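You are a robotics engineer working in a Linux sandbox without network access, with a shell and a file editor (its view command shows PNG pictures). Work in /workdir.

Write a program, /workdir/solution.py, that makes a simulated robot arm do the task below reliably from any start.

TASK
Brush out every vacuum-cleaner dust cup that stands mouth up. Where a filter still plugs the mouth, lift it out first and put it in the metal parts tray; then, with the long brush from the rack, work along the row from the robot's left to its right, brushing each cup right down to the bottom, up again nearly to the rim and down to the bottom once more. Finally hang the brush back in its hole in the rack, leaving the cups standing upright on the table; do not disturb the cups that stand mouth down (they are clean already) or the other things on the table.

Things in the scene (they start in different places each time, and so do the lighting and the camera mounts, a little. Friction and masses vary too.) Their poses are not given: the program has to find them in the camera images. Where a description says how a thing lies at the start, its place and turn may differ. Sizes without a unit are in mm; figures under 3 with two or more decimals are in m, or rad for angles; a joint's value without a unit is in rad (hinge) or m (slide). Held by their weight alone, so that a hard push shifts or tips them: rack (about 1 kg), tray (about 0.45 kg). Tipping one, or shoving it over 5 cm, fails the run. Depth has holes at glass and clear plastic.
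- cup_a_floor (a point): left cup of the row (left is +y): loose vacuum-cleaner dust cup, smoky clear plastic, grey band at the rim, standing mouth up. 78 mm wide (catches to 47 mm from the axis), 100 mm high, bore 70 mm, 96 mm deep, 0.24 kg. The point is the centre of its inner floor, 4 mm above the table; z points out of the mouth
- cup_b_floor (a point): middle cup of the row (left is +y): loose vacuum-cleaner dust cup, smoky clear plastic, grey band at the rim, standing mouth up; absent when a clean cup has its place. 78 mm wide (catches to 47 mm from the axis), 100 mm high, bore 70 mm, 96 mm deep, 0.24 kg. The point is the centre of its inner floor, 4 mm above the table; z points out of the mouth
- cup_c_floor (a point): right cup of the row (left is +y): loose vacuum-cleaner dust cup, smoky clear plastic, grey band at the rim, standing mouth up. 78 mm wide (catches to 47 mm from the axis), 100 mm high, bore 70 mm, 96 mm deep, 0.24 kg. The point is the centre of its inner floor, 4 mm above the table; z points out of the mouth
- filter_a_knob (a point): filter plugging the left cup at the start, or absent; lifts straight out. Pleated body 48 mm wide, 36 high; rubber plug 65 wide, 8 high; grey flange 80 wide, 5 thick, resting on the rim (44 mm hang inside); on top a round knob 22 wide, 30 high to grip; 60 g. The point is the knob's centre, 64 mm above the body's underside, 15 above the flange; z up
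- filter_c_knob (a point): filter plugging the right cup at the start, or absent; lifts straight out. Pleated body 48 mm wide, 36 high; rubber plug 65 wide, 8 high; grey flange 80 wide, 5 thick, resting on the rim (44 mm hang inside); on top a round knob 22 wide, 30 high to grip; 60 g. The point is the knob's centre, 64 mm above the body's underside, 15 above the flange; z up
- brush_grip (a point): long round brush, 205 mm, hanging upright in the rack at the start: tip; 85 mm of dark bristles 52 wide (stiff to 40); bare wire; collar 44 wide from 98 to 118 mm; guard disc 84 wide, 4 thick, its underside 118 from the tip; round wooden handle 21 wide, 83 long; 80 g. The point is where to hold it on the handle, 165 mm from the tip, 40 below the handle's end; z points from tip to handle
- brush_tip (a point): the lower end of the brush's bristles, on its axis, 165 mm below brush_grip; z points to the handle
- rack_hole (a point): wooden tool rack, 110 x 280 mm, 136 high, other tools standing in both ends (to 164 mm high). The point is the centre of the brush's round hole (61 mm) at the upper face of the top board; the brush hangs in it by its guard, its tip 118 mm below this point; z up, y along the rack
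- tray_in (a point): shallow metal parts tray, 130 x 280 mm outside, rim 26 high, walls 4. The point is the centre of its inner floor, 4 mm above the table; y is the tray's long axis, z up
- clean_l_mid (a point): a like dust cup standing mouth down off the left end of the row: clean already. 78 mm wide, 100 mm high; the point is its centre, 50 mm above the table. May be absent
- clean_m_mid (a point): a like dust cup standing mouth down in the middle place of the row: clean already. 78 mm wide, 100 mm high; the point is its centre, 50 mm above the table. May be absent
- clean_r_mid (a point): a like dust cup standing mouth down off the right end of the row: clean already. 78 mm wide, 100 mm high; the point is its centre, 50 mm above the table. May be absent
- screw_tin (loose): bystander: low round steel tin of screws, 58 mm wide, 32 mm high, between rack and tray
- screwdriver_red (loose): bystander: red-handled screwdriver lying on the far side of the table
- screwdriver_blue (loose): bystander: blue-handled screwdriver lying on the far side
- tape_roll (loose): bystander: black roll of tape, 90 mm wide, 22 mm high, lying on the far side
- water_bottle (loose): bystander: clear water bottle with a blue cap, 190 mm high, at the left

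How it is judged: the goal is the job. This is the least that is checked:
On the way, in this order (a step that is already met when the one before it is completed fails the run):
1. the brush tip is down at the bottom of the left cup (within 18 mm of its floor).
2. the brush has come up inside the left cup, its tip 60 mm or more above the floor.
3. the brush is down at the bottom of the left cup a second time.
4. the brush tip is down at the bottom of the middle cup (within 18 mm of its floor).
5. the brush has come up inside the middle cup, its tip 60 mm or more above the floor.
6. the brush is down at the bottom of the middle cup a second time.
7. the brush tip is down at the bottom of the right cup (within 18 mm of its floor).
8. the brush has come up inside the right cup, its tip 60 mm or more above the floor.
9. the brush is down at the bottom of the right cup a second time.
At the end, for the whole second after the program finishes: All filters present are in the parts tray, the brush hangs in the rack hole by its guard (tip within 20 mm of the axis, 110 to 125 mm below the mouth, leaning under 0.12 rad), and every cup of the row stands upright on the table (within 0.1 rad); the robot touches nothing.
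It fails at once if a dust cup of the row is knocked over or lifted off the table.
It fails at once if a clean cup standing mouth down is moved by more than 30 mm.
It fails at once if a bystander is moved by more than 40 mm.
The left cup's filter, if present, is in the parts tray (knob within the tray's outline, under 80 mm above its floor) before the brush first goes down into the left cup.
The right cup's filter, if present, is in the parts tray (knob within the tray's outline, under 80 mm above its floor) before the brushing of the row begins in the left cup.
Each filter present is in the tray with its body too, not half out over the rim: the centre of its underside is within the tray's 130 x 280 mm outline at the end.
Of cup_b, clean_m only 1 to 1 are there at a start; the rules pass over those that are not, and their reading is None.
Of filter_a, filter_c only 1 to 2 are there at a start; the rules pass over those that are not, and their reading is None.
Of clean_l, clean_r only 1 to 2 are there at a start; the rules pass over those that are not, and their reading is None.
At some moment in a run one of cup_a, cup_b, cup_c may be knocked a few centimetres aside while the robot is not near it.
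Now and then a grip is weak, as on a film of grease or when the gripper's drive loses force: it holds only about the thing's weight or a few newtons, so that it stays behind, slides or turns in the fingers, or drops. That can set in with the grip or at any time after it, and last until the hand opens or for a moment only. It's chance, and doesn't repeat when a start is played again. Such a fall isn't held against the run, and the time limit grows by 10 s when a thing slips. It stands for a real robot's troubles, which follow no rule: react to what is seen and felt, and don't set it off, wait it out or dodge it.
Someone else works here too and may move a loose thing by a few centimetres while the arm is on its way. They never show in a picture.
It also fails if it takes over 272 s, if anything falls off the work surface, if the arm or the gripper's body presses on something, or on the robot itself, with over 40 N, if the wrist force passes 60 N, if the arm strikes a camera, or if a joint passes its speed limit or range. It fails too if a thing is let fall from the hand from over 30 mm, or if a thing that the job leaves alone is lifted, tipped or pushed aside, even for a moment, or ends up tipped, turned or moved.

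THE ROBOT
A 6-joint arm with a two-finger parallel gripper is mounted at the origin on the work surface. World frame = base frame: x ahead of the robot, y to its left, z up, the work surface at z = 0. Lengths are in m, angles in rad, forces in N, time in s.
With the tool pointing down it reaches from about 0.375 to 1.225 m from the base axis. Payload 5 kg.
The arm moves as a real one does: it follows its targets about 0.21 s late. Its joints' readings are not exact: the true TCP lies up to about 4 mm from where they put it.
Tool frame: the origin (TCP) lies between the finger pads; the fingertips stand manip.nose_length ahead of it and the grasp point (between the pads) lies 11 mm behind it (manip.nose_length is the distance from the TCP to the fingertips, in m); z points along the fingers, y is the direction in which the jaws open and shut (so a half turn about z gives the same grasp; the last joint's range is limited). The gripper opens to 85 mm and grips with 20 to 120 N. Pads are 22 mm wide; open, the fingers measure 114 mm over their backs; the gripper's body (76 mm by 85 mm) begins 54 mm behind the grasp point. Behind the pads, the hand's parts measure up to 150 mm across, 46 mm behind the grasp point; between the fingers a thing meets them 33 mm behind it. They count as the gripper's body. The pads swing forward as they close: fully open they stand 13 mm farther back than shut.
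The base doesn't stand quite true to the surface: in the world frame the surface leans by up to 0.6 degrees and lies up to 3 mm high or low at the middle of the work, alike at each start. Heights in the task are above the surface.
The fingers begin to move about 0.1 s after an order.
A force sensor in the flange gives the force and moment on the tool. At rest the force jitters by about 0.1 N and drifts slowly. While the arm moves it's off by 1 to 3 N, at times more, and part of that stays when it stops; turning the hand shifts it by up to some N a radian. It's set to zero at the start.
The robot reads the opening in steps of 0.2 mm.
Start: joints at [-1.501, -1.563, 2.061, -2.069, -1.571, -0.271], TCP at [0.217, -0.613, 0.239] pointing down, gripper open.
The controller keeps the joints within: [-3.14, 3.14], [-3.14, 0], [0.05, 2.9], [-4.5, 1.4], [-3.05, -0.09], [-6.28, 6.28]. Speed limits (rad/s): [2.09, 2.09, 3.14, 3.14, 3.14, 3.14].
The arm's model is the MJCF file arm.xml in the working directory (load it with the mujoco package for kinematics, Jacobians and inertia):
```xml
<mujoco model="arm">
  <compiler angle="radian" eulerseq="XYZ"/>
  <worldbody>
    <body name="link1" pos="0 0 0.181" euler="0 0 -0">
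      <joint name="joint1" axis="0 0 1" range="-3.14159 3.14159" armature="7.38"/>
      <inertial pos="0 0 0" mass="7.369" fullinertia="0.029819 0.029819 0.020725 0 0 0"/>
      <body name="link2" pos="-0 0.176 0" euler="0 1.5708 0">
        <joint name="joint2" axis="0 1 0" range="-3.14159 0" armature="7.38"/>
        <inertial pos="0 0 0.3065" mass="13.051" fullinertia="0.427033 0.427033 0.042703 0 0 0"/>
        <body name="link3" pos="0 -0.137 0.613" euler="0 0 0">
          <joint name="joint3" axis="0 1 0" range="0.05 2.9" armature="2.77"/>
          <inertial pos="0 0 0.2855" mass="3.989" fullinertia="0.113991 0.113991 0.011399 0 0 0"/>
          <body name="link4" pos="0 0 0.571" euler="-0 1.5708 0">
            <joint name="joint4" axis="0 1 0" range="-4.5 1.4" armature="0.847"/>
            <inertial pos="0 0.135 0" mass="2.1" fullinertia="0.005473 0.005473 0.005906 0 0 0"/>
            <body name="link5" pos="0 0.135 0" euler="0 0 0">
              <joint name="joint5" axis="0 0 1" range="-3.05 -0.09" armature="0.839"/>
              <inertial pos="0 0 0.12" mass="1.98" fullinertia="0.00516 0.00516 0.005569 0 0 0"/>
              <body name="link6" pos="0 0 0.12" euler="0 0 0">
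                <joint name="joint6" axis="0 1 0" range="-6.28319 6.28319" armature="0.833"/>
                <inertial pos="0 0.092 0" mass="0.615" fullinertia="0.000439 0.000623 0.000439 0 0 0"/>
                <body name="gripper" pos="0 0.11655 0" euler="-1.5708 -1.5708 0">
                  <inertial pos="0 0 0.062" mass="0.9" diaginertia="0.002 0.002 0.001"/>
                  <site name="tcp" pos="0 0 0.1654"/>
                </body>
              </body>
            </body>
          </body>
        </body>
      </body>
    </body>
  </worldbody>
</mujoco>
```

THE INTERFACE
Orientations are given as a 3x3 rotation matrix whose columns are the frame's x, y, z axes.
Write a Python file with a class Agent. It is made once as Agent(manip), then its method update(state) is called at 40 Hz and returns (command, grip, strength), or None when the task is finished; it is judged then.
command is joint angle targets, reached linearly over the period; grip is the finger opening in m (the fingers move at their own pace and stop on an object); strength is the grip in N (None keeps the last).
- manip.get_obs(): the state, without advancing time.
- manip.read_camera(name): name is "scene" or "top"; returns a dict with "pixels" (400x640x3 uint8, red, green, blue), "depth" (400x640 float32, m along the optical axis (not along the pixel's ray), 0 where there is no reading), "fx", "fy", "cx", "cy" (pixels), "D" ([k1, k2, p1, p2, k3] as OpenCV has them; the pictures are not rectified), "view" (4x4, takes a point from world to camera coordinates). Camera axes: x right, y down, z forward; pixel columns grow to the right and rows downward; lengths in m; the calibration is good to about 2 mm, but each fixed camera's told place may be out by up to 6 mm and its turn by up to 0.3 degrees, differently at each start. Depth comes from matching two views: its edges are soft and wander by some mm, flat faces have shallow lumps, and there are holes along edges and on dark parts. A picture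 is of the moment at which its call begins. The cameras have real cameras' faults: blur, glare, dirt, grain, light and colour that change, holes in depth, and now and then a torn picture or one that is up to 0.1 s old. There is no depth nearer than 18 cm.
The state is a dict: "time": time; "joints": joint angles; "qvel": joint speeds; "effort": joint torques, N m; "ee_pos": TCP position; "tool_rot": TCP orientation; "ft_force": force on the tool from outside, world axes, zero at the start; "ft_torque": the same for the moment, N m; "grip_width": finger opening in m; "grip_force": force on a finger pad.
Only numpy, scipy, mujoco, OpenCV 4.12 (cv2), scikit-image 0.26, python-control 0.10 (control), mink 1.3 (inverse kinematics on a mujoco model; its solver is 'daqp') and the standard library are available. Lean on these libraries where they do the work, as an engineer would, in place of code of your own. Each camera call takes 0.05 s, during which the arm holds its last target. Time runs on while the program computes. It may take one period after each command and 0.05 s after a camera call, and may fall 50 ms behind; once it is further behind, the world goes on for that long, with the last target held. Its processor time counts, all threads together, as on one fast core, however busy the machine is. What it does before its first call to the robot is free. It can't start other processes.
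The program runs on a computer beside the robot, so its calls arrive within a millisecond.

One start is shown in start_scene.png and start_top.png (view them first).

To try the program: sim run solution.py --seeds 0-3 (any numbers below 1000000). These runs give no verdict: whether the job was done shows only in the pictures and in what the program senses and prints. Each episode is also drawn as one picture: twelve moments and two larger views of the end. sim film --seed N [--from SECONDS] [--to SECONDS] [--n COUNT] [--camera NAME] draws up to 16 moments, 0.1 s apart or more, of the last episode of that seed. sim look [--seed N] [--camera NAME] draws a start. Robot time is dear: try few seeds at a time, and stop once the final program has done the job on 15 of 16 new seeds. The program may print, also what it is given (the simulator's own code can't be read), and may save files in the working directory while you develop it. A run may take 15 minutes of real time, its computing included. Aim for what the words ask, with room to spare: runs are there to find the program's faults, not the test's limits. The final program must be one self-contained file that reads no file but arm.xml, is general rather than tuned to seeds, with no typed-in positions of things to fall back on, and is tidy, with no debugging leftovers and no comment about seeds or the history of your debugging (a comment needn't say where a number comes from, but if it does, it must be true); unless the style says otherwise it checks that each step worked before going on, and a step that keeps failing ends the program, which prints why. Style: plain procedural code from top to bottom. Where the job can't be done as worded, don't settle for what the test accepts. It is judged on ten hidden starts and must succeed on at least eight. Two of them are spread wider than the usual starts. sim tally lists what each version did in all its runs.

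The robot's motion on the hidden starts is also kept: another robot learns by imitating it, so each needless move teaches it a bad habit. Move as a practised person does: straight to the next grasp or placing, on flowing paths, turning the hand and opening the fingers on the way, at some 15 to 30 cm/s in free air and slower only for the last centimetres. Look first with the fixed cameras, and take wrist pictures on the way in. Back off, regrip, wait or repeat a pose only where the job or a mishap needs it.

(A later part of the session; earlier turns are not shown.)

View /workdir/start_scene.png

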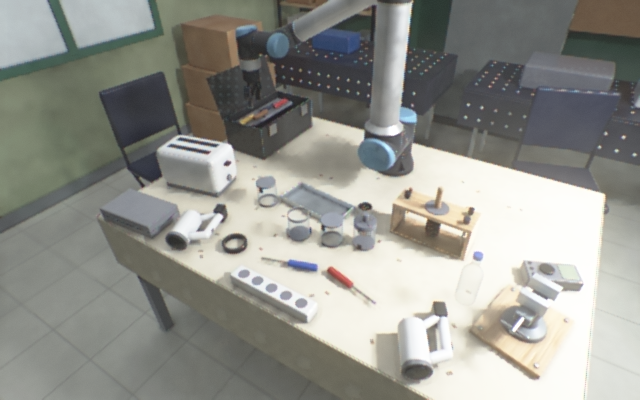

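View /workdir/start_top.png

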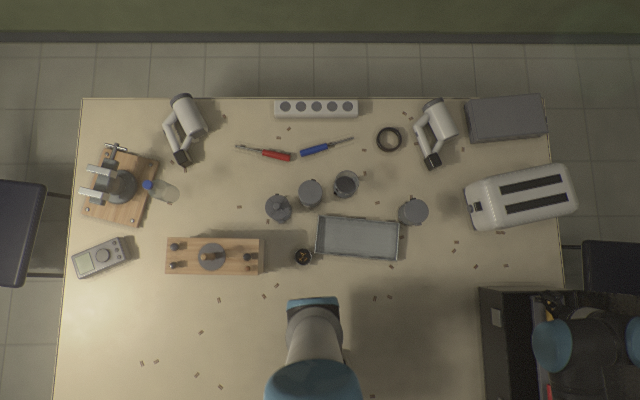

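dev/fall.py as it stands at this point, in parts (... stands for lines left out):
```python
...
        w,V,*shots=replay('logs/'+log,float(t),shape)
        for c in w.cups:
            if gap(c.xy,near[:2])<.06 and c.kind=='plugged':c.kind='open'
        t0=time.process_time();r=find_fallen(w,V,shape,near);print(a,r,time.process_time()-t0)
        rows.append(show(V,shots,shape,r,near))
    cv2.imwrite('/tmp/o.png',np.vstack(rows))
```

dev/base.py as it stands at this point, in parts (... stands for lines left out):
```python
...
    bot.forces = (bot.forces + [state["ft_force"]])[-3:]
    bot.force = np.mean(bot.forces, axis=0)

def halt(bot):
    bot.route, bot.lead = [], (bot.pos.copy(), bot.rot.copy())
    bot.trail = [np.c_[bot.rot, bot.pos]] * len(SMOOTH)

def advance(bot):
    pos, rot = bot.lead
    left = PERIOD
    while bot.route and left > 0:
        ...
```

```bash
cd /workdir/dev; python - <<'E'
from ed import edit
edit(funcs={
'best_place':'''
def best_place(score, xy, reach):
    """The best place within reach of xy, and its score."""
    step = min(max(0.004, reach / 32), reach / 2)
    for line in (span(reach, step), span(step, step / 4)):
        shifts = grid_of(line, line, [0.0])
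        values = score(xy, shifts)
        xy = xy + shifts[values.argmax(), :2]
    return xy, values.max()
''',
'track':'''
def track(world, thing, view):
    """Follow a cup, the rack or the tray if it has been moved; tells whether it has.

    A cup is marked missing while its place shows bare table and it is not seen elsewhere.
    """
    name = view.camera.name
    is_cup = thing.kind not in ("rack", "tray")
    bias = world.cup_bias[name] if is_cup else np.zeros(2)
    if is_cup:
        score = cup_scorer(view, thing.kind, [cup.xy + bias for cup in world.cups if cup is not thing])
    else:
        score = edge_scorer(view, thing.edges[name], thing.yaw)
    here, yaw = thing.xy + bias, thing.yaw
    stay = score(here, np.zeros((1, 3)))[0]
    there, value = best_place(score, here, 0.056)
    if is_cup:
        thing.missing = stay < -0.1 or (thing.missing and stay < 0.25)
        if value < 0.4 and (thing.missing or stay < 0):
            farther = best_place(score, here, 0.2)
            there, value = farther if farther[1] > 0.4 else (there, value)
    if gap(here, there) < (0.003 if name == "top" else 0.006):
        return False
    if not is_cup:
        there, value, yaw = max(((*best_place(edge_scorer(view, thing.edges[name], turned), there, 0.012), turned)
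                                 for turned in yaw + span(0.16, 0.04)), key=lambda fit: fit[1])
    # The poorer the view of the thing, the more clearly the new place has to beat the old one.
    if value < 0.25 or value - stay < np.interp(value, [0.25, 0.5], [0.2, 0.05]):
        return False
    thing.xy, thing.yaw, thing.missing = there - bias, yaw, False
    return True
''',
'hand_clearance':'''
def hand_clearance(heights, pose, opening):
    """The least height of the hand and the wrist over what is below them."""
    half = opening / 2
    parts = [grid_of([-0.011, 0.011], [-half - 0.012, -half, half, half + 0.012], [0.008, -0.02]),
             grid_of([-0.018, 0.018], [-half - 0.028, half + 0.028], [-0.035]),
             grid_of([-0.018, 0.018], span(0.075, 0.025), [-0.057])]
    parts += [circle(radius, z, 12)[0] for radius, z in ((0.043, -0.065), (0.043, -0.12), (0.05, -0.18), (0.06, -0.28))]
    points = np.vstack(parts) @ rotation_of(pose).T + pose[:3]
    return (points[:, 2] - highest_near(heights, points, 0.008)).min()


def clearest(world, poses, opening):
    """Index and clearance of the first pose that leaves the hand room, or else of the one that leaves it most."""
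    heights, clearances = height_map(world), []
    for pose in poses:
        clearances.append(hand_clearance(heights, pose, opening))
        if clearances[-1] > 0.008:
            break
    return np.argmax(clearances), max(clearances)
''',
'choose':'',
'find_fallen':'''
def find_fallen(world, views, shape, near):
    """Origin and axis of a shape that lies on the table where nothing lay before, or None."""
    closed = SimpleNamespace(**{**vars(world), "cups": [cup for cup in world.cups if cup.kind != "open"]})
    heights = cv2.dilate(height_map(closed), np.ones((7, 7), np.uint8))
    points = np.vstack([points_of(view) for view in views])
    points = points[(points[:, 2] > 0.014) & (points[:, 2] < 0.26) & (gap(points[:, :2], near[:2]) < 0.5)
                    & (gap(points[:, :2], 0) > 0.28)]
    for cup in world.cups:
        radius, z = gap(points[:, :2], cup.xy), points[:, 2]
        points = points[(radius > 0.055) | (z > CUP_HEIGHT + 0.002) | ((radius < 0.028) & (z > 0.07))]
    columns, rows = cells_of(points).astype(int).T
    new = points[:, 2] > heights[rows, columns] + 0.012
    points, rows, columns = points[new], rows[new], columns[new]
    counts = np.zeros(heights.shape, np.float32)
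    np.add.at(counts, (rows, columns), 1)
    labels = cv2.connectedComponents(grown(blur(counts, 1.5) > 0.4, 3).astype(np.uint8))[1][rows, columns]
    largest = np.argsort(-np.bincount(labels)[1:])[:2] + 1
    fits = [fit_shape(views, shape, points[labels == label]) for label in largest if (labels == label).sum() >= 60]
    value, origin, axis = max(fits, key=lambda fit: fit[0], default=(0, None, None))
    return (origin, axis) if value > 0.25 else None
''',
'halt':'''
def halt(bot):
    """Stop at once; a descent is braked by a target somewhat above the hand."""
    bot.route, bot.lead = [], raised(bot.pose, np.clip(-0.18 * bot.climb, 0.0, 0.025))
    bot.trail = [bot.lead - np.r_[bot.offset, 0, 0, 0]] * len(SMOOTHING)
''',
'take_state':'''
def take_state(bot, state):
    position = SURFACE_TURN.T @ (state["ee_pos"] - SURFACE_ORIGIN) + bot.offset
    bot.climb = (position[2] - bot.pose[2]) / (state["time"] - bot.time) if state["time"] > bot.time else 0.0
    bot.state, bot.time = state, state["time"]
    bot.pose = pose_of(position, SURFACE_TURN.T @ state["tool_rot"], bot.lead[5])
    bot.pushes = bot.pushes[-15:] + [state["ft_force"][2]]
    if bot.held_width:
        # A firm grip's force is steady; it sags when the thing begins to slide.
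        bot.slipped |= state["grip_force"] < bot.held_force - 1.3
        if state["grip_width"] < 0.75 * bot.held_width:
            if bot.climb < -0.02:
                halt(bot)
            let_go(bot, OPEN_NARROW)
            raise Dropped


def let_go(bot, opening):
    bot.opening, bot.held_width, bot.grip, bot.rest, bot.slipped = opening, 0.0, None, None, False
''',
'touched':'''
def touch_down(bot, pose, speed):
    """The route down to where the load should meet its support, and a little beyond."""
    if bot.slipped:
        return [(raised(pose, 0.03), NEAR_SPEED), (raised(pose, -0.012), WARY_SPEED)]
    return [(raised(pose, 0.0025), speed), (raised(pose, -0.006), TOUCH_SPEED)]
''',
'feel':'''
def feel(bot):
    """Finish the route, or stop where something pushes the hand up and give the hand's height there."""
    wary, end = bot.slipped, bot.route[-1][0] if bot.route else bot.lead
    while not arrived(bot, 0.001):
        yield from tick(bot)
        if bot.pushes[-1] - np.median(bot.pushes[:-1]) > (2.5 if bot.climb > -0.03 else 6.0):
            height = bot.pose[2]
            halt(bot)
            return height
        if bot.slipped and not wary:
            wary = True
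            halt(bot)
            bot.route = [(raised(end, min(0.055, bot.lead[2] - end[2])), NEAR_SPEED), (end, WARY_SPEED)]
    return None
''',
'approach':'''
def step_aside(bot, world, swing, hang):
    """Swing the arm out of the cameras' way and look at the whole table."""
    bearing = np.clip(np.arctan2(bot.pose[1], bot.pose[0]) + swing, -1.25, 1.0)
    height = 0.25 + hang
    aside = np.r_[turn_z(bearing) @ [0.55, 0.0, height + 0.04], bot.lead[3:] if bot.held_width else [0, 0, world.yaw]]
    yield from follow(bot, [(raised(bot.lead, max(0.0, height - bot.lead[2])), STROKE_SPEED)])
    yield from follow(bot, route_over(bot, world, aside, hang), 0.003)
    views = [make_view(camera, [bot.manip.read_camera(name) for _ in range(3)])
             for name, camera in world.cameras.items()]
    for thing in (world.rack, world.tray, *world.cups):
        track(world, thing, views[0])
    return views


def approach(bot, world, target, plan):
    """Fly to a target and start down, looking on the way and following it if it is moved.

    plan() gives the pose just clear of the target, how far the load hangs below the TCP, and the route
    onward. Returns once the hand is past that pose, with the rest of the route still to run.
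    """
    changed, wary, next_look, looks, deadline = True, False, bot.time + 0.5, 0, bot.time + 30
    while bot.time < deadline:
        if bot.slipped and not wary:
            if bot.rest is not None and gap(bot.pose[:2], bot.rest[:2]) < 0.006:
                yield from set_back(bot)
            changed, wary = True, bot.slipped
        if changed:
            entry, hang, onward = plan()
            if gap(bot.lead[:2], entry[:2]) < 0.1 and bot.lead[2] < entry[2] + 0.02 and bot.climb < -0.02:
                halt(bot)
            bot.route = route_over(bot, world, entry, hang) + [(entry, STROKE_SPEED)] + onward
        changed = False
        yield from tick(bot)
        distance = gap(bot.pose[:3], entry[:3])
        if target.missing and distance < 0.08:
            print("a cup is not where it stood")
            halt(bot)
            yield from step_aside(bot, world, -0.8, hang)
            if target.missing:
                raise Failure("a cup is no longer to be seen")
            changed = True
        elif len(bot.route) <= len(onward) and (bot.pose[2] < entry[2] + 0.003 or arrived(bot, 0.002)):
            if wary or not bot.slipped:
                return
        elif bot.time >= next_look or (distance < 0.07 and bot.time >= next_look - 0.35):
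            looks += 1
            name = "top" if distance > 0.07 and looks % 2 and not (bot.held_width and distance < 0.2) else "scene"
            changed = yield from watch(bot, world, target, name)
            next_look = bot.time + 0.45
    raise Failure(f"the hand could not get to the {target.kind}")
''',
'close_hand':'''
def close_hand(bot, width):
    """Close the fingers; tells whether they hold a thing of about this width."""
    bot.opening, widths = 0.0, []
    while len(widths) < 9 or (np.ptp(widths[-4:]) > 0.0005 and len(widths) < 60):
        yield from tick(bot)
        widths.append(bot.state["grip_width"])
    if abs(widths[-1] / width - 1) > 0.3:
        return False
    bot.held_width, bot.held_force, bot.rest = widths[-1], min(bot.state["grip_force"], GRIP_STRENGTH), bot.lead
    return True
''',
'open_hand':'''
def open_hand(bot, opening):
    let_go(bot, opening)
    enough, deadline = min(opening - 0.002, bot.state["grip_width"] + 0.016), bot.time + 1.0
    while bot.state["grip_width"] < enough and bot.time < deadline:
        yield from tick(bot)


def regrip(bot, pose):
    """With the load standing by itself, loosen the fingers and close them afresh at `pose`."""
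    print("the grip was slipping and is renewed")
    width, is_brush = bot.held_width, bot.grip is not None
    yield from open_hand(bot, width + 0.01)
    yield from follow(bot, [(pose, NEAR_SPEED)], 0.002)
    if not (yield from close_hand(bot, width)):
        let_go(bot, OPEN_NARROW)
        raise Dropped
    bot.grip = np.array([HANDLE_GRIP, 0.0, 0.0]) if is_brush else None


def set_back(bot):
    """Lower a slipping load back to where it has just been lifted from, and grip it afresh."""
    rest = bot.rest
    halt(bot)
    above = max(0.0, bot.pose[2] - rest[2])
    bot.route = [(raised(rest, above), NEAR_SPEED), (raised(rest, min(above, 0.03)), NEAR_SPEED), (rest, WARY_SPEED)]
    contact = yield from feel(bot)
    if contact is None or contact < rest[2] + 0.045:
        yield from regrip(bot, rest)
''',
'look_for':'''
def look_for(bot, world, shape, what):
    """Find a thing that has been lost: (origin, axis)."""
    near = bot.pose[:3]
    for swing in (-0.75, -0.55, 2.0):
        found = find_fallen(world, (yield from step_aside(bot, world, swing, 0.03)), shape, near)
        yield from tick(bot)
        if found:
            return found
    raise Failure(f"the {what} was lost and is not to be seen")
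''',
'pick_fallen':'''
def pick_fallen(bot, world, shape, origin, axis, length, leans):
    """Grasp a shape `length` along its axis; tells whether the fingers hold it.

    A standing shape is taken from its end, a lying one with the fingers at one of `leans` to its axis.
    """
    point = origin + length * axis
    width = 2 * next(radius for low, high, radius in shape if low <= length <= high)
    opening = min(OPEN_WIDE, width + 0.04)
    if abs(axis[2]) > STANDING:
        # The brush's lean has to lie between the pads, where it can be seen and corrected.
        jaws = [turn_z(world.yaw + turn)[:, 1] for turn in HAND_TURNS]
        poses = [grasp_pose(world, point, -np.sign(axis[2]) * axis, jaw) for jaw in jaws]
    else:
        jaw = unit(np.cross(UP, axis))
        directions = [-np.cos(lean) * axis - np.sin(lean) * np.cross(axis, jaw) for lean in leans]
        poses = [grasp_pose(world, point, direction, jaw) for direction in directions if direction[2] < -0.5]
    poses = [pose for pose in poses if gap(backed_off(pose, 0.28)[:2], 0) > 0.3]
    index, clearance = clearest(world, poses, opening) if poses else (0, -1.0)
    if clearance < -0.01:
        raise Failure("a fallen thing lies where the hand cannot get at it")
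    pose, before = poses[index], backed_off(poses[index], 0.06)
    world.strays = [origin + z * axis + radius * UP for low, high, radius in shape for z in (low, high)]
    bot.opening = opening
    yield from follow(bot, route_over(bot, world, before, 0.04) + [(before, STROKE_SPEED)])
    world.strays = []
    bot.route = [(pose, 0.04)]
    yield from feel(bot)
    if (yield from close_hand(bot, width)):
        bot.rest = None
        return True
    yield from open_hand(bot, opening)
    yield from follow(bot, [(before, NEAR_SPEED)])
    return False
''',
'pull_filter':'''
def pull_filter(bot, world, cup):
    """Take the filter in a cup by its knob and ease it up; tells whether the fingers found it."""
    def plan():
        poses = [np.r_[cup.xy, FILTER_SEATED + KNOB_GRIP + GRASP_POINT[2], 0, 0, world.yaw + turn]
                 for turn in HAND_TURNS]
        pose = poses[clearest(world, poses, OPEN_NARROW)[0]]
        return raised(pose, 0.04), 0.008, [(pose, NEAR_SPEED)]

    bot.opening = OPEN_NARROW
    yield from approach(bot, world, cup, plan)
    cup.kind = "open"
    if (yield from feel(bot)) is None and (yield from close_hand(bot, 2 * FILTER[-1, 2])):
        yield from follow(bot, [(raised(bot.lead, 0.012), 0.06)])
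        return True
    yield from open_hand(bot, OPEN_NARROW)
    return False
''',
'stow_filter':'''
def stow_filter(bot, world, middle, hang, next_cup):
    """Set the held filter down in the tray; tells whether it was felt to stand upright on the tray's floor.

    `middle` is the filter's middle and `hang` the depth of its lowest point, both from the TCP.
    """
    start, opening = bot.lead, min(OPEN_WIDE, bot.held_width + 0.034)
    upright = gap(start[3:5], 0) < 0.02 and gap(middle, 0) < 0.004

    def pose_at(slot, turn):
        return np.r_[in_tray(world, slot) - middle, TRAY_FLOOR + hang, start[3:5], start[5] + turn]

    def effort(slot):
        place = in_tray(world, slot)
        crowding = max(0, NEAREST_REACH - gap(place, 0)) + sum(max(0, 0.1 - gap(slot, old)) for old in world.stowed)
        return gap(place, start[:2]) + gap(place, (next_cup or world.rack).xy) + 100 * crowding

    slots = sorted((np.array([0.0, y]) for y in span(0.075, 0.025) if abs(y) > 0.04 or not next_cup), key=effort)
    slots = [slot for slot in slots if effort(slot) < effort(slots[0]) + 0.4]
    choices = [(slot, turn) for turn in (HAND_TURNS if upright else [0.0]) for slot in slots]
    slot, turn = choices[clearest(world, [pose_at(*choice) for choice in choices], opening)[0]]

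    def plan():
        pose = pose_at(slot, turn)
        return raised(pose, 0.04), hang, touch_down(bot, pose, NEAR_SPEED)

    for last in (False, True):
        yield from approach(bot, world, world.tray, plan)
        contact = yield from feel(bot)
        on_floor = contact is None or contact - hang < TRAY_FLOOR + (0.03 if bot.slipped else 0.01)
        if on_floor or last:
            break
        print("the filter met something above the tray's floor")
        yield from follow(bot, [(raised(bot.lead, 0.06), STROKE_SPEED)], 0.01)
    yield from open_hand(bot, opening)
    if not upright:
        yield from follow(bot, [(backed_off(bot.lead, 0.05), STROKE_SPEED)])
    elif on_floor:
        world.stowed.append(slot)
    return upright and on_floor
''',
'still_plugged':'''
def still_plugged(bot, world, cup):
    """Rise a little and see whether a filter sits square in the cup's mouth."""
    yield from follow(bot, [(raised(bot.lead, max(0.0, 0.19 - bot.lead[2])), STROKE_SPEED)], 0.01)
    view, _ = yield from picture(bot, world, "scene")
    flange = heights_in_disc(view, cup.xy, CUP_HEIGHT + 0.005, 0.03) - CUP_HEIGHT - 0.008
    return len(flange) > 80 and np.mean(abs(flange) < 0.012) > 0.75
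''',
'clear_filter':'''
def clear_filter(bot, world, cup, next_cup):
    """Bring a cup's filter into the tray, wherever it gets to on the way."""
    for _ in range(TRIES):
        try:
            if cup.kind == "plugged":
                if (yield from pull_filter(bot, world, cup)):
                    if (yield from stow_filter(bot, world, np.zeros(2), KNOB_GRIP + GRASP_POINT[2], next_cup)):
                        return
                elif (yield from still_plugged(bot, world, cup)):
                    cup.kind = "plugged"
                continue
            origin, axis = yield from look_for(bot, world, FILTER, "filter")
            if axis[2] > 0.97:
                origin, axis = origin + 0.049 * (axis - UP), UP
            ends = (np.array([origin, origin + 0.064 * axis]) - at(world.tray.xy, 0)) @ turn_z(world.tray.yaw)
            if (abs(ends[:, :2]) < TRAY_HALF - 0.01).all() and ends[:, 2].max() < 0.08 + 0.008 * (axis is UP):
                world.stowed.append(ends[:, :2].mean(0))
                return
            length = KNOB_GRIP if axis[2] > STANDING else BODY_GRIP
            if (yield from pick_fallen(bot, world, FILTER, origin, axis, length, (1.57, 1.9, 2.3, 2.7, 3.14))):
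                middle, hang = (origin + 0.035 * axis - bot.pose[:3])[:2], bot.pose[2] - lowest_of(FILTER, origin, axis)
                yield from follow(bot, [(bot.lead + np.r_[0.04 * (axis if length == KNOB_GRIP else UP), 0, 0, 0], NEAR_SPEED)])
                if (yield from stow_filter(bot, world, middle, hang, next_cup)):
                    return
        except Dropped:
            print("the filter slipped from the fingers")
            if (yield from still_plugged(bot, world, cup)):
                cup.kind = "plugged"
    raise Failure("a filter could not be brought into the tray")
''',
'tip_height':'',
'lower_brush':'''
def lower_brush(bot, world, target, mouth, bottom):
    """Bring the brush over an opening and down to the bottom; gives the tip's height at contact, or None."""
    def plan():
        pose = brush_pose(bot, world, at(target.xy, 0))
        onward = [(raised(pose, mouth - 0.012), NEAR_SPEED)] + touch_down(bot, raised(pose, bottom), STROKE_SPEED)
        return raised(pose, mouth + 0.015), pose[2], onward

    yield from approach(bot, world, target, plan)
    contact = yield from feel(bot)
    return None if contact is None else contact - brush_pose(bot, world, at(target.xy, 0))[2]
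''',
'hangs_in_rack':'''
def see_brush_in_rack(bot, world):
    """Draw the hand back and see whether the brush's guard lies flat on the rack."""
    yield from follow(bot, [(backed_off(bot.lead, max(0.0, 0.265 - bot.lead[2])), STROKE_SPEED)], 0.005)
    for _ in range(2):
        view, _ = yield from picture(bot, world, "scene")
        world.brush_in_rack = best_place(guard_scorer(view), world.rack.xy, 0.01)[1] > 0.6 * world.guard_score
        if world.brush_in_rack:
            return
''',
'take_brush':'''
def take_brush(bot, world):
    """Take the brush that hangs in the rack."""
    def plan():
        pose = np.r_[world.rack.xy, BRUSH_HUNG + HANDLE_GRIP + GRASP_POINT[2], 0, 0, world.yaw]
        return raised(pose, 0.06), 0.008, [(pose, NEAR_SPEED)]

    bot.opening = OPEN_NARROW
    yield from approach(bot, world, world.rack, plan)
    if (yield from feel(bot)) is None and (yield from close_hand(bot, 2 * BRUSH[-1, 2])):
        bot.grip, world.brush_in_rack = np.array([HANDLE_GRIP, 0.0, 0.0]), False
    else:
        yield from open_hand(bot, OPEN_NARROW)
        yield from see_brush_in_rack(bot, world)


def recover_brush(bot, world):
    """Pick up the fallen brush. One that has to be held aslant goes back to the rack, to be taken from there."""
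    tip, axis = yield from look_for(bot, world, BRUSH, "brush")
    if gap(tip + 0.12 * axis, at(world.rack.xy, RACK_HEIGHT)) < 0.015 and axis[2] > 0.97:
        world.brush_in_rack = True
    elif (yield from pick_fallen(bot, world, BRUSH, tip, axis, HANDLE_GRIP, (0.8, 1.0, 1.2))):
        held = axis @ rotation_of(bot.pose)
        bot.grip, bot.slipped = np.array([HANDLE_GRIP, np.arctan2(held[0], -held[2]), 0.0]), True
        if axis[2] > STANDING:
            yield from follow(bot, [(backed_off(bot.lead, 0.12), NEAR_SPEED)])
            return
        high = raised(bot.lead, 0.42 - bot.lead[2])
        turned = np.r_[world.rack.xy, high[2], brush_pose(bot, world, at(world.rack.xy, 0))[3:]]
        yield from follow(bot, [(raised(bot.lead, 0.05), NEAR_SPEED), (high, FREE_SPEED), (turned, FREE_SPEED)], 0.01)
        yield from hang_brush(bot, world)
''',
'regrip_brush':'',
'brush_cup':'''
def brush_cup(bot, world, cup):
    """Down to the floor, up nearly to the rim and down again; tells whether all three were felt or seen."""
    contact = yield from lower_brush(bot, world, cup, CUP_HEIGHT, CUP_FLOOR)
    if contact is not None and contact > 0.06:
        print("the brush met the cup's rim")
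        yield from follow(bot, [(raised(bot.lead, 0.06), STROKE_SPEED)], 0.01)
        return False
    floor = np.r_[cup.xy, CUP_FLOOR + HANDLE_GRIP + GRASP_POINT[2], 0, 0, world.yaw]
    firm = not bot.slipped and contact is not None and abs(contact - CUP_FLOOR) < 0.005
    for _ in range(TRIES):
        if not firm:
            yield from regrip(bot, floor)
        bot.rest = floor
        yield from follow(bot, [(raised(floor, STROKE_TOP - CUP_FLOOR), STROKE_SPEED)], 0.025)
        yield from watch(bot, world, None, "scene")
        bot.route = touch_down(bot, brush_pose(bot, world, at(cup.xy, CUP_FLOOR)), STROKE_SPEED)
        contact = yield from feel(bot)
        firm = not bot.slipped and contact is not None and abs(contact - floor[2]) < 0.005
        if firm:
            return True
    return False
''',
'hang_brush':'''
def hang_brush(bot, world):
    """Lower the brush into the rack until its guard rests, let go, and see that it hangs there."""
    contact = yield from lower_brush(bot, world, world.rack, RACK_HEIGHT, BRUSH_HUNG)
    if contact is not None and contact > BRUSH_HUNG + (0.045 if bot.slipped else 0.012):
        print("the brush caught on the rack")
        yield from follow(bot, [(raised(bot.lead, RACK_HEIGHT + 0.06 - contact), STROKE_SPEED)], 0.01)
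        return
    yield from open_hand(bot, OPEN_NARROW)
    yield from see_brush_in_rack(bot, world)
''',
'with_brush':'''
def clean_cup(bot, world, cup):
    """Brush one cup, first getting the brush from wherever it is."""
    for _ in range(TRIES):
        try:
            if not bot.held_width and not world.brush_in_rack:
                yield from recover_brush(bot, world)
            if world.brush_in_rack:
                yield from take_brush(bot, world)
            if bot.held_width and (yield from brush_cup(bot, world, cup)):
                return
        except Dropped:
            print("the brush slipped from the fingers")
            yield from see_brush_in_rack(bot, world)
    raise Failure("a cup could not be brushed")


def put_brush_away(bot, world):
    for _ in range(TRIES):
        try:
            if not bot.held_width:
                yield from recover_brush(bot, world)
            if bot.held_width:
                yield from hang_brush(bot, world)
        except Dropped:
            print("the brush slipped from the fingers")
            yield from see_brush_in_rack(bot, world)
        if world.brush_in_rack:
            return
    raise Failure("the brush could not be hung in the rack")
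''',
'job':'''
def job(bot):
    world = survey(bot)
    row = [cup for cup in world.cups if cup.kind != "clean"]

    plugged = [cup for cup in row if cup.kind == "plugged"]
    plugged.sort(key=lambda cup: gap(cup.xy, bot.pose[:2]) - gap(cup.xy, world.tray.xy))
    for cup, next_cup in zip(plugged, plugged[1:] + [None]):
        yield from clear_filter(bot, world, cup, next_cup)

    for cup in row:
        yield from clean_cup(bot, world, cup)

    yield from put_brush_away(bot, world)
    print(f"done: {len(plugged)} filter(s) in the tray, {len(row)} cups brushed, the brush hangs in the rack")
'''},pairs=[
('''def clearest(world, poses, opening):
    """The first of the poses that leaves the hand room, or else the one that leaves it most."""
    return max(poses, key=lambda pose: min(hand_clearance(world, pose, opening), 0.008))


''',''),
('''    if bot.held_width and bot.state["grip_width"] < 0.6 * bot.held_width:
        bot.held_width, bot.grip = 0.0, None
        raise Dropped
''',''),
("        # The brush's lean has to lie between the pads, where it can be seen and corrected.\n",''),
('''def circle(''','''def backed_off(pose, distance):
    return pose - np.r_[distance * rotation_of(pose)[:, 2], 0.0, 0.0, 0.0]


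def circle('''),
('FREE_SPEED, STROKE_SPEED, NEAR_SPEED, TOUCH_SPEED, TURN_SPEED = 0.27, 0.16, 0.09, 0.010, 1.1','FREE_SPEED, STROKE_SPEED, NEAR_SPEED, WARY_SPEED, TOUCH_SPEED = 0.27, 0.16, 0.09, 0.02, 0.01\nTURN_SPEED = 1.1\nHAND_TURNS = (0.0, 0.5, -0.5, 1.0, -1.0, 1.57)  # yaws to try where the hand is short of room'),
('STROKE_TOP = CUP_FLOOR + 0.082','STROKE_TOP = CUP_FLOOR + 0.082\nSTANDING = 0.7  # a thing whose axis rises more steeply than this is gripped from its end'),
('TRIES = 4','TRIES = 5'),
('kind="rack", xy=xy, yaw=yaw, edges={}','kind="rack", xy=xy, yaw=yaw, edges={}, missing=False'),
('kind="tray", xy=xy, yaw=yaw, edges={}','kind="tray", xy=xy, yaw=yaw, edges={}, missing=False'),
('''        cups.append(SimpleNamespace(xy=best_place(cup_scorer(top, kind), xy, 0.004)[0], yaw=0.0, kind=kind))''','''        xy, _ = best_place(cup_scorer(top, kind), xy, 0.004)
        cups.append(SimpleNamespace(kind=kind, xy=xy, yaw=0.0, missing=False))'''),
('''    scene.camera.position += at(world.rack.xy - best_place(guard_scorer(scene), world.rack.xy, 0.024)[0], 0)
''','''    guard, world.guard_score = best_place(guard_scorer(scene), world.rack.xy, 0.024)
    scene.camera.position += at(world.rack.xy - guard, 0)
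'''),
('''    for axis in [UP] + [unit(level + rise * UP) for level in circle(1.0, count=8)[0] for rise in (-0.5, 0.2, 1.5)]:''','''    for axis in [UP, -UP] + [unit(level + rise * UP) for level in circle(1.0, count=8)[0] for rise in (-0.6, 0.2, 1.2)]:'''),
('''            lead=np.zeros(6), offset=np.zeros(3), sightings=[], pushes=[], clock=0.0,
            opening=OPEN_WIDE, held_width=0.0, grip=None, slipped=False)
''','''            pose=np.zeros(6), lead=np.zeros(6), time=np.inf, clock=0.0, pushes=[],
            offset=np.zeros(3), sightings=[])  # where the top camera sees the hand, less where the joints put it
        let_go(self.bot, OPEN_WIDE)
'''),
('''        # The grey band''','''        # The grey band'''),
('''            return (values.sum(1) + 0.6 * band.sum(1)) / values.shape[1]
        return values.mean(1)
''','''            values += 0.6 * band.sum(1, keepdims=True) / values.shape[1]
        taken = sum(gap(xy + shifts[:, :2], other) < 0.07 for other in others)
        return np.where(taken, np.minimum(values.mean(1), 0), values.mean(1))
'''),
])
E
python fall.py 15051_457,10.5,f,.6,.22 15051_457,37,f,.46,-.19 15051_603,32,b,.61,.15 15051_4,11,f,.47,-.19; python t8.py | cut -c1-200 | grep -v "\[\] "
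python - <<'E'
from util import *
for l in ('14930_769','14930_936','14930_590','14930_857'):
    S,C=readlog('logs/'+l);P=np.array([s[0]['ee_pos'] for s in S]);F=np.array([s[0]['grip_force'] for s in S]);o=[]
    for i in range(1,len(P)-40):
        for z in (.264,.30):
            if P[i-1,2]>z>=P[i,2] and F[i]>10 and P[i+1:i+45,2].min()<.2 and (z<.28 or P[i:i+60,2].min()>.176): o.append(round(np.linalg.norm(P[i,:2]-P[min(i+30,len(P)-1),:2])*1e3,1))
    print(o,np.unique(F[F>15].round(0)))
E
```

View /tmp/o.png

```text
15051_457,10.5,f,.6,.22 (array([0.599, 0.214, 0.089]), array([0.043, 0.618, 0.785])) 0.45542672799999995
15051_457,37,f,.46,-.19 (array([ 0.485, -0.167,  0.034]), array([ 0.041, -0.988,  0.151])) 0.43794305099999997
15051_603,32,b,.61,.15 (array([0.609, 0.108, 0.008]), array([0.059, 0.422, 0.905])) 0.8873512459999997
15051_4,11,f,.47,-.19 (array([ 0.47 , -0.193,  0.006]), array([-0.042, -0.062,  0.997])) 0.46380699099999934
23 0.82 [0.468 0.259] 0.05 [ 0.46  -0.142] 0.06 cpcoc [-6.  1.] [('s', 3, 0.012, 7), ('s', 3, 0.02, 6), ('s', 3, 0.03, 7), ('s', 3, 0.045, 7), ('s', 5, 0.012, 5), ('s', 5, 0.03, 5)] 11 ms
[np.float64(0.3), np.float64(1.0), np.float64(0.1), np.float64(1.2), np.float64(0.6)] [20. 21. 22. 23. 24. 25.]
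[np.float64(1.0), np.float64(0.8), np.float64(1.1), np.float64(0.8)] [22. 23. 24. 25. 26. 27.]
[np.float64(0.7), np.float64(0.4), np.float64(1.2), np.float64(0.7)] [23. 24. 25. 26. 27.]
[np.float64(1.2), np.float64(0.3), np.float64(0.5), np.float64(1.0), np.float64(0.7)] [23. 24. 25. 26.]
```

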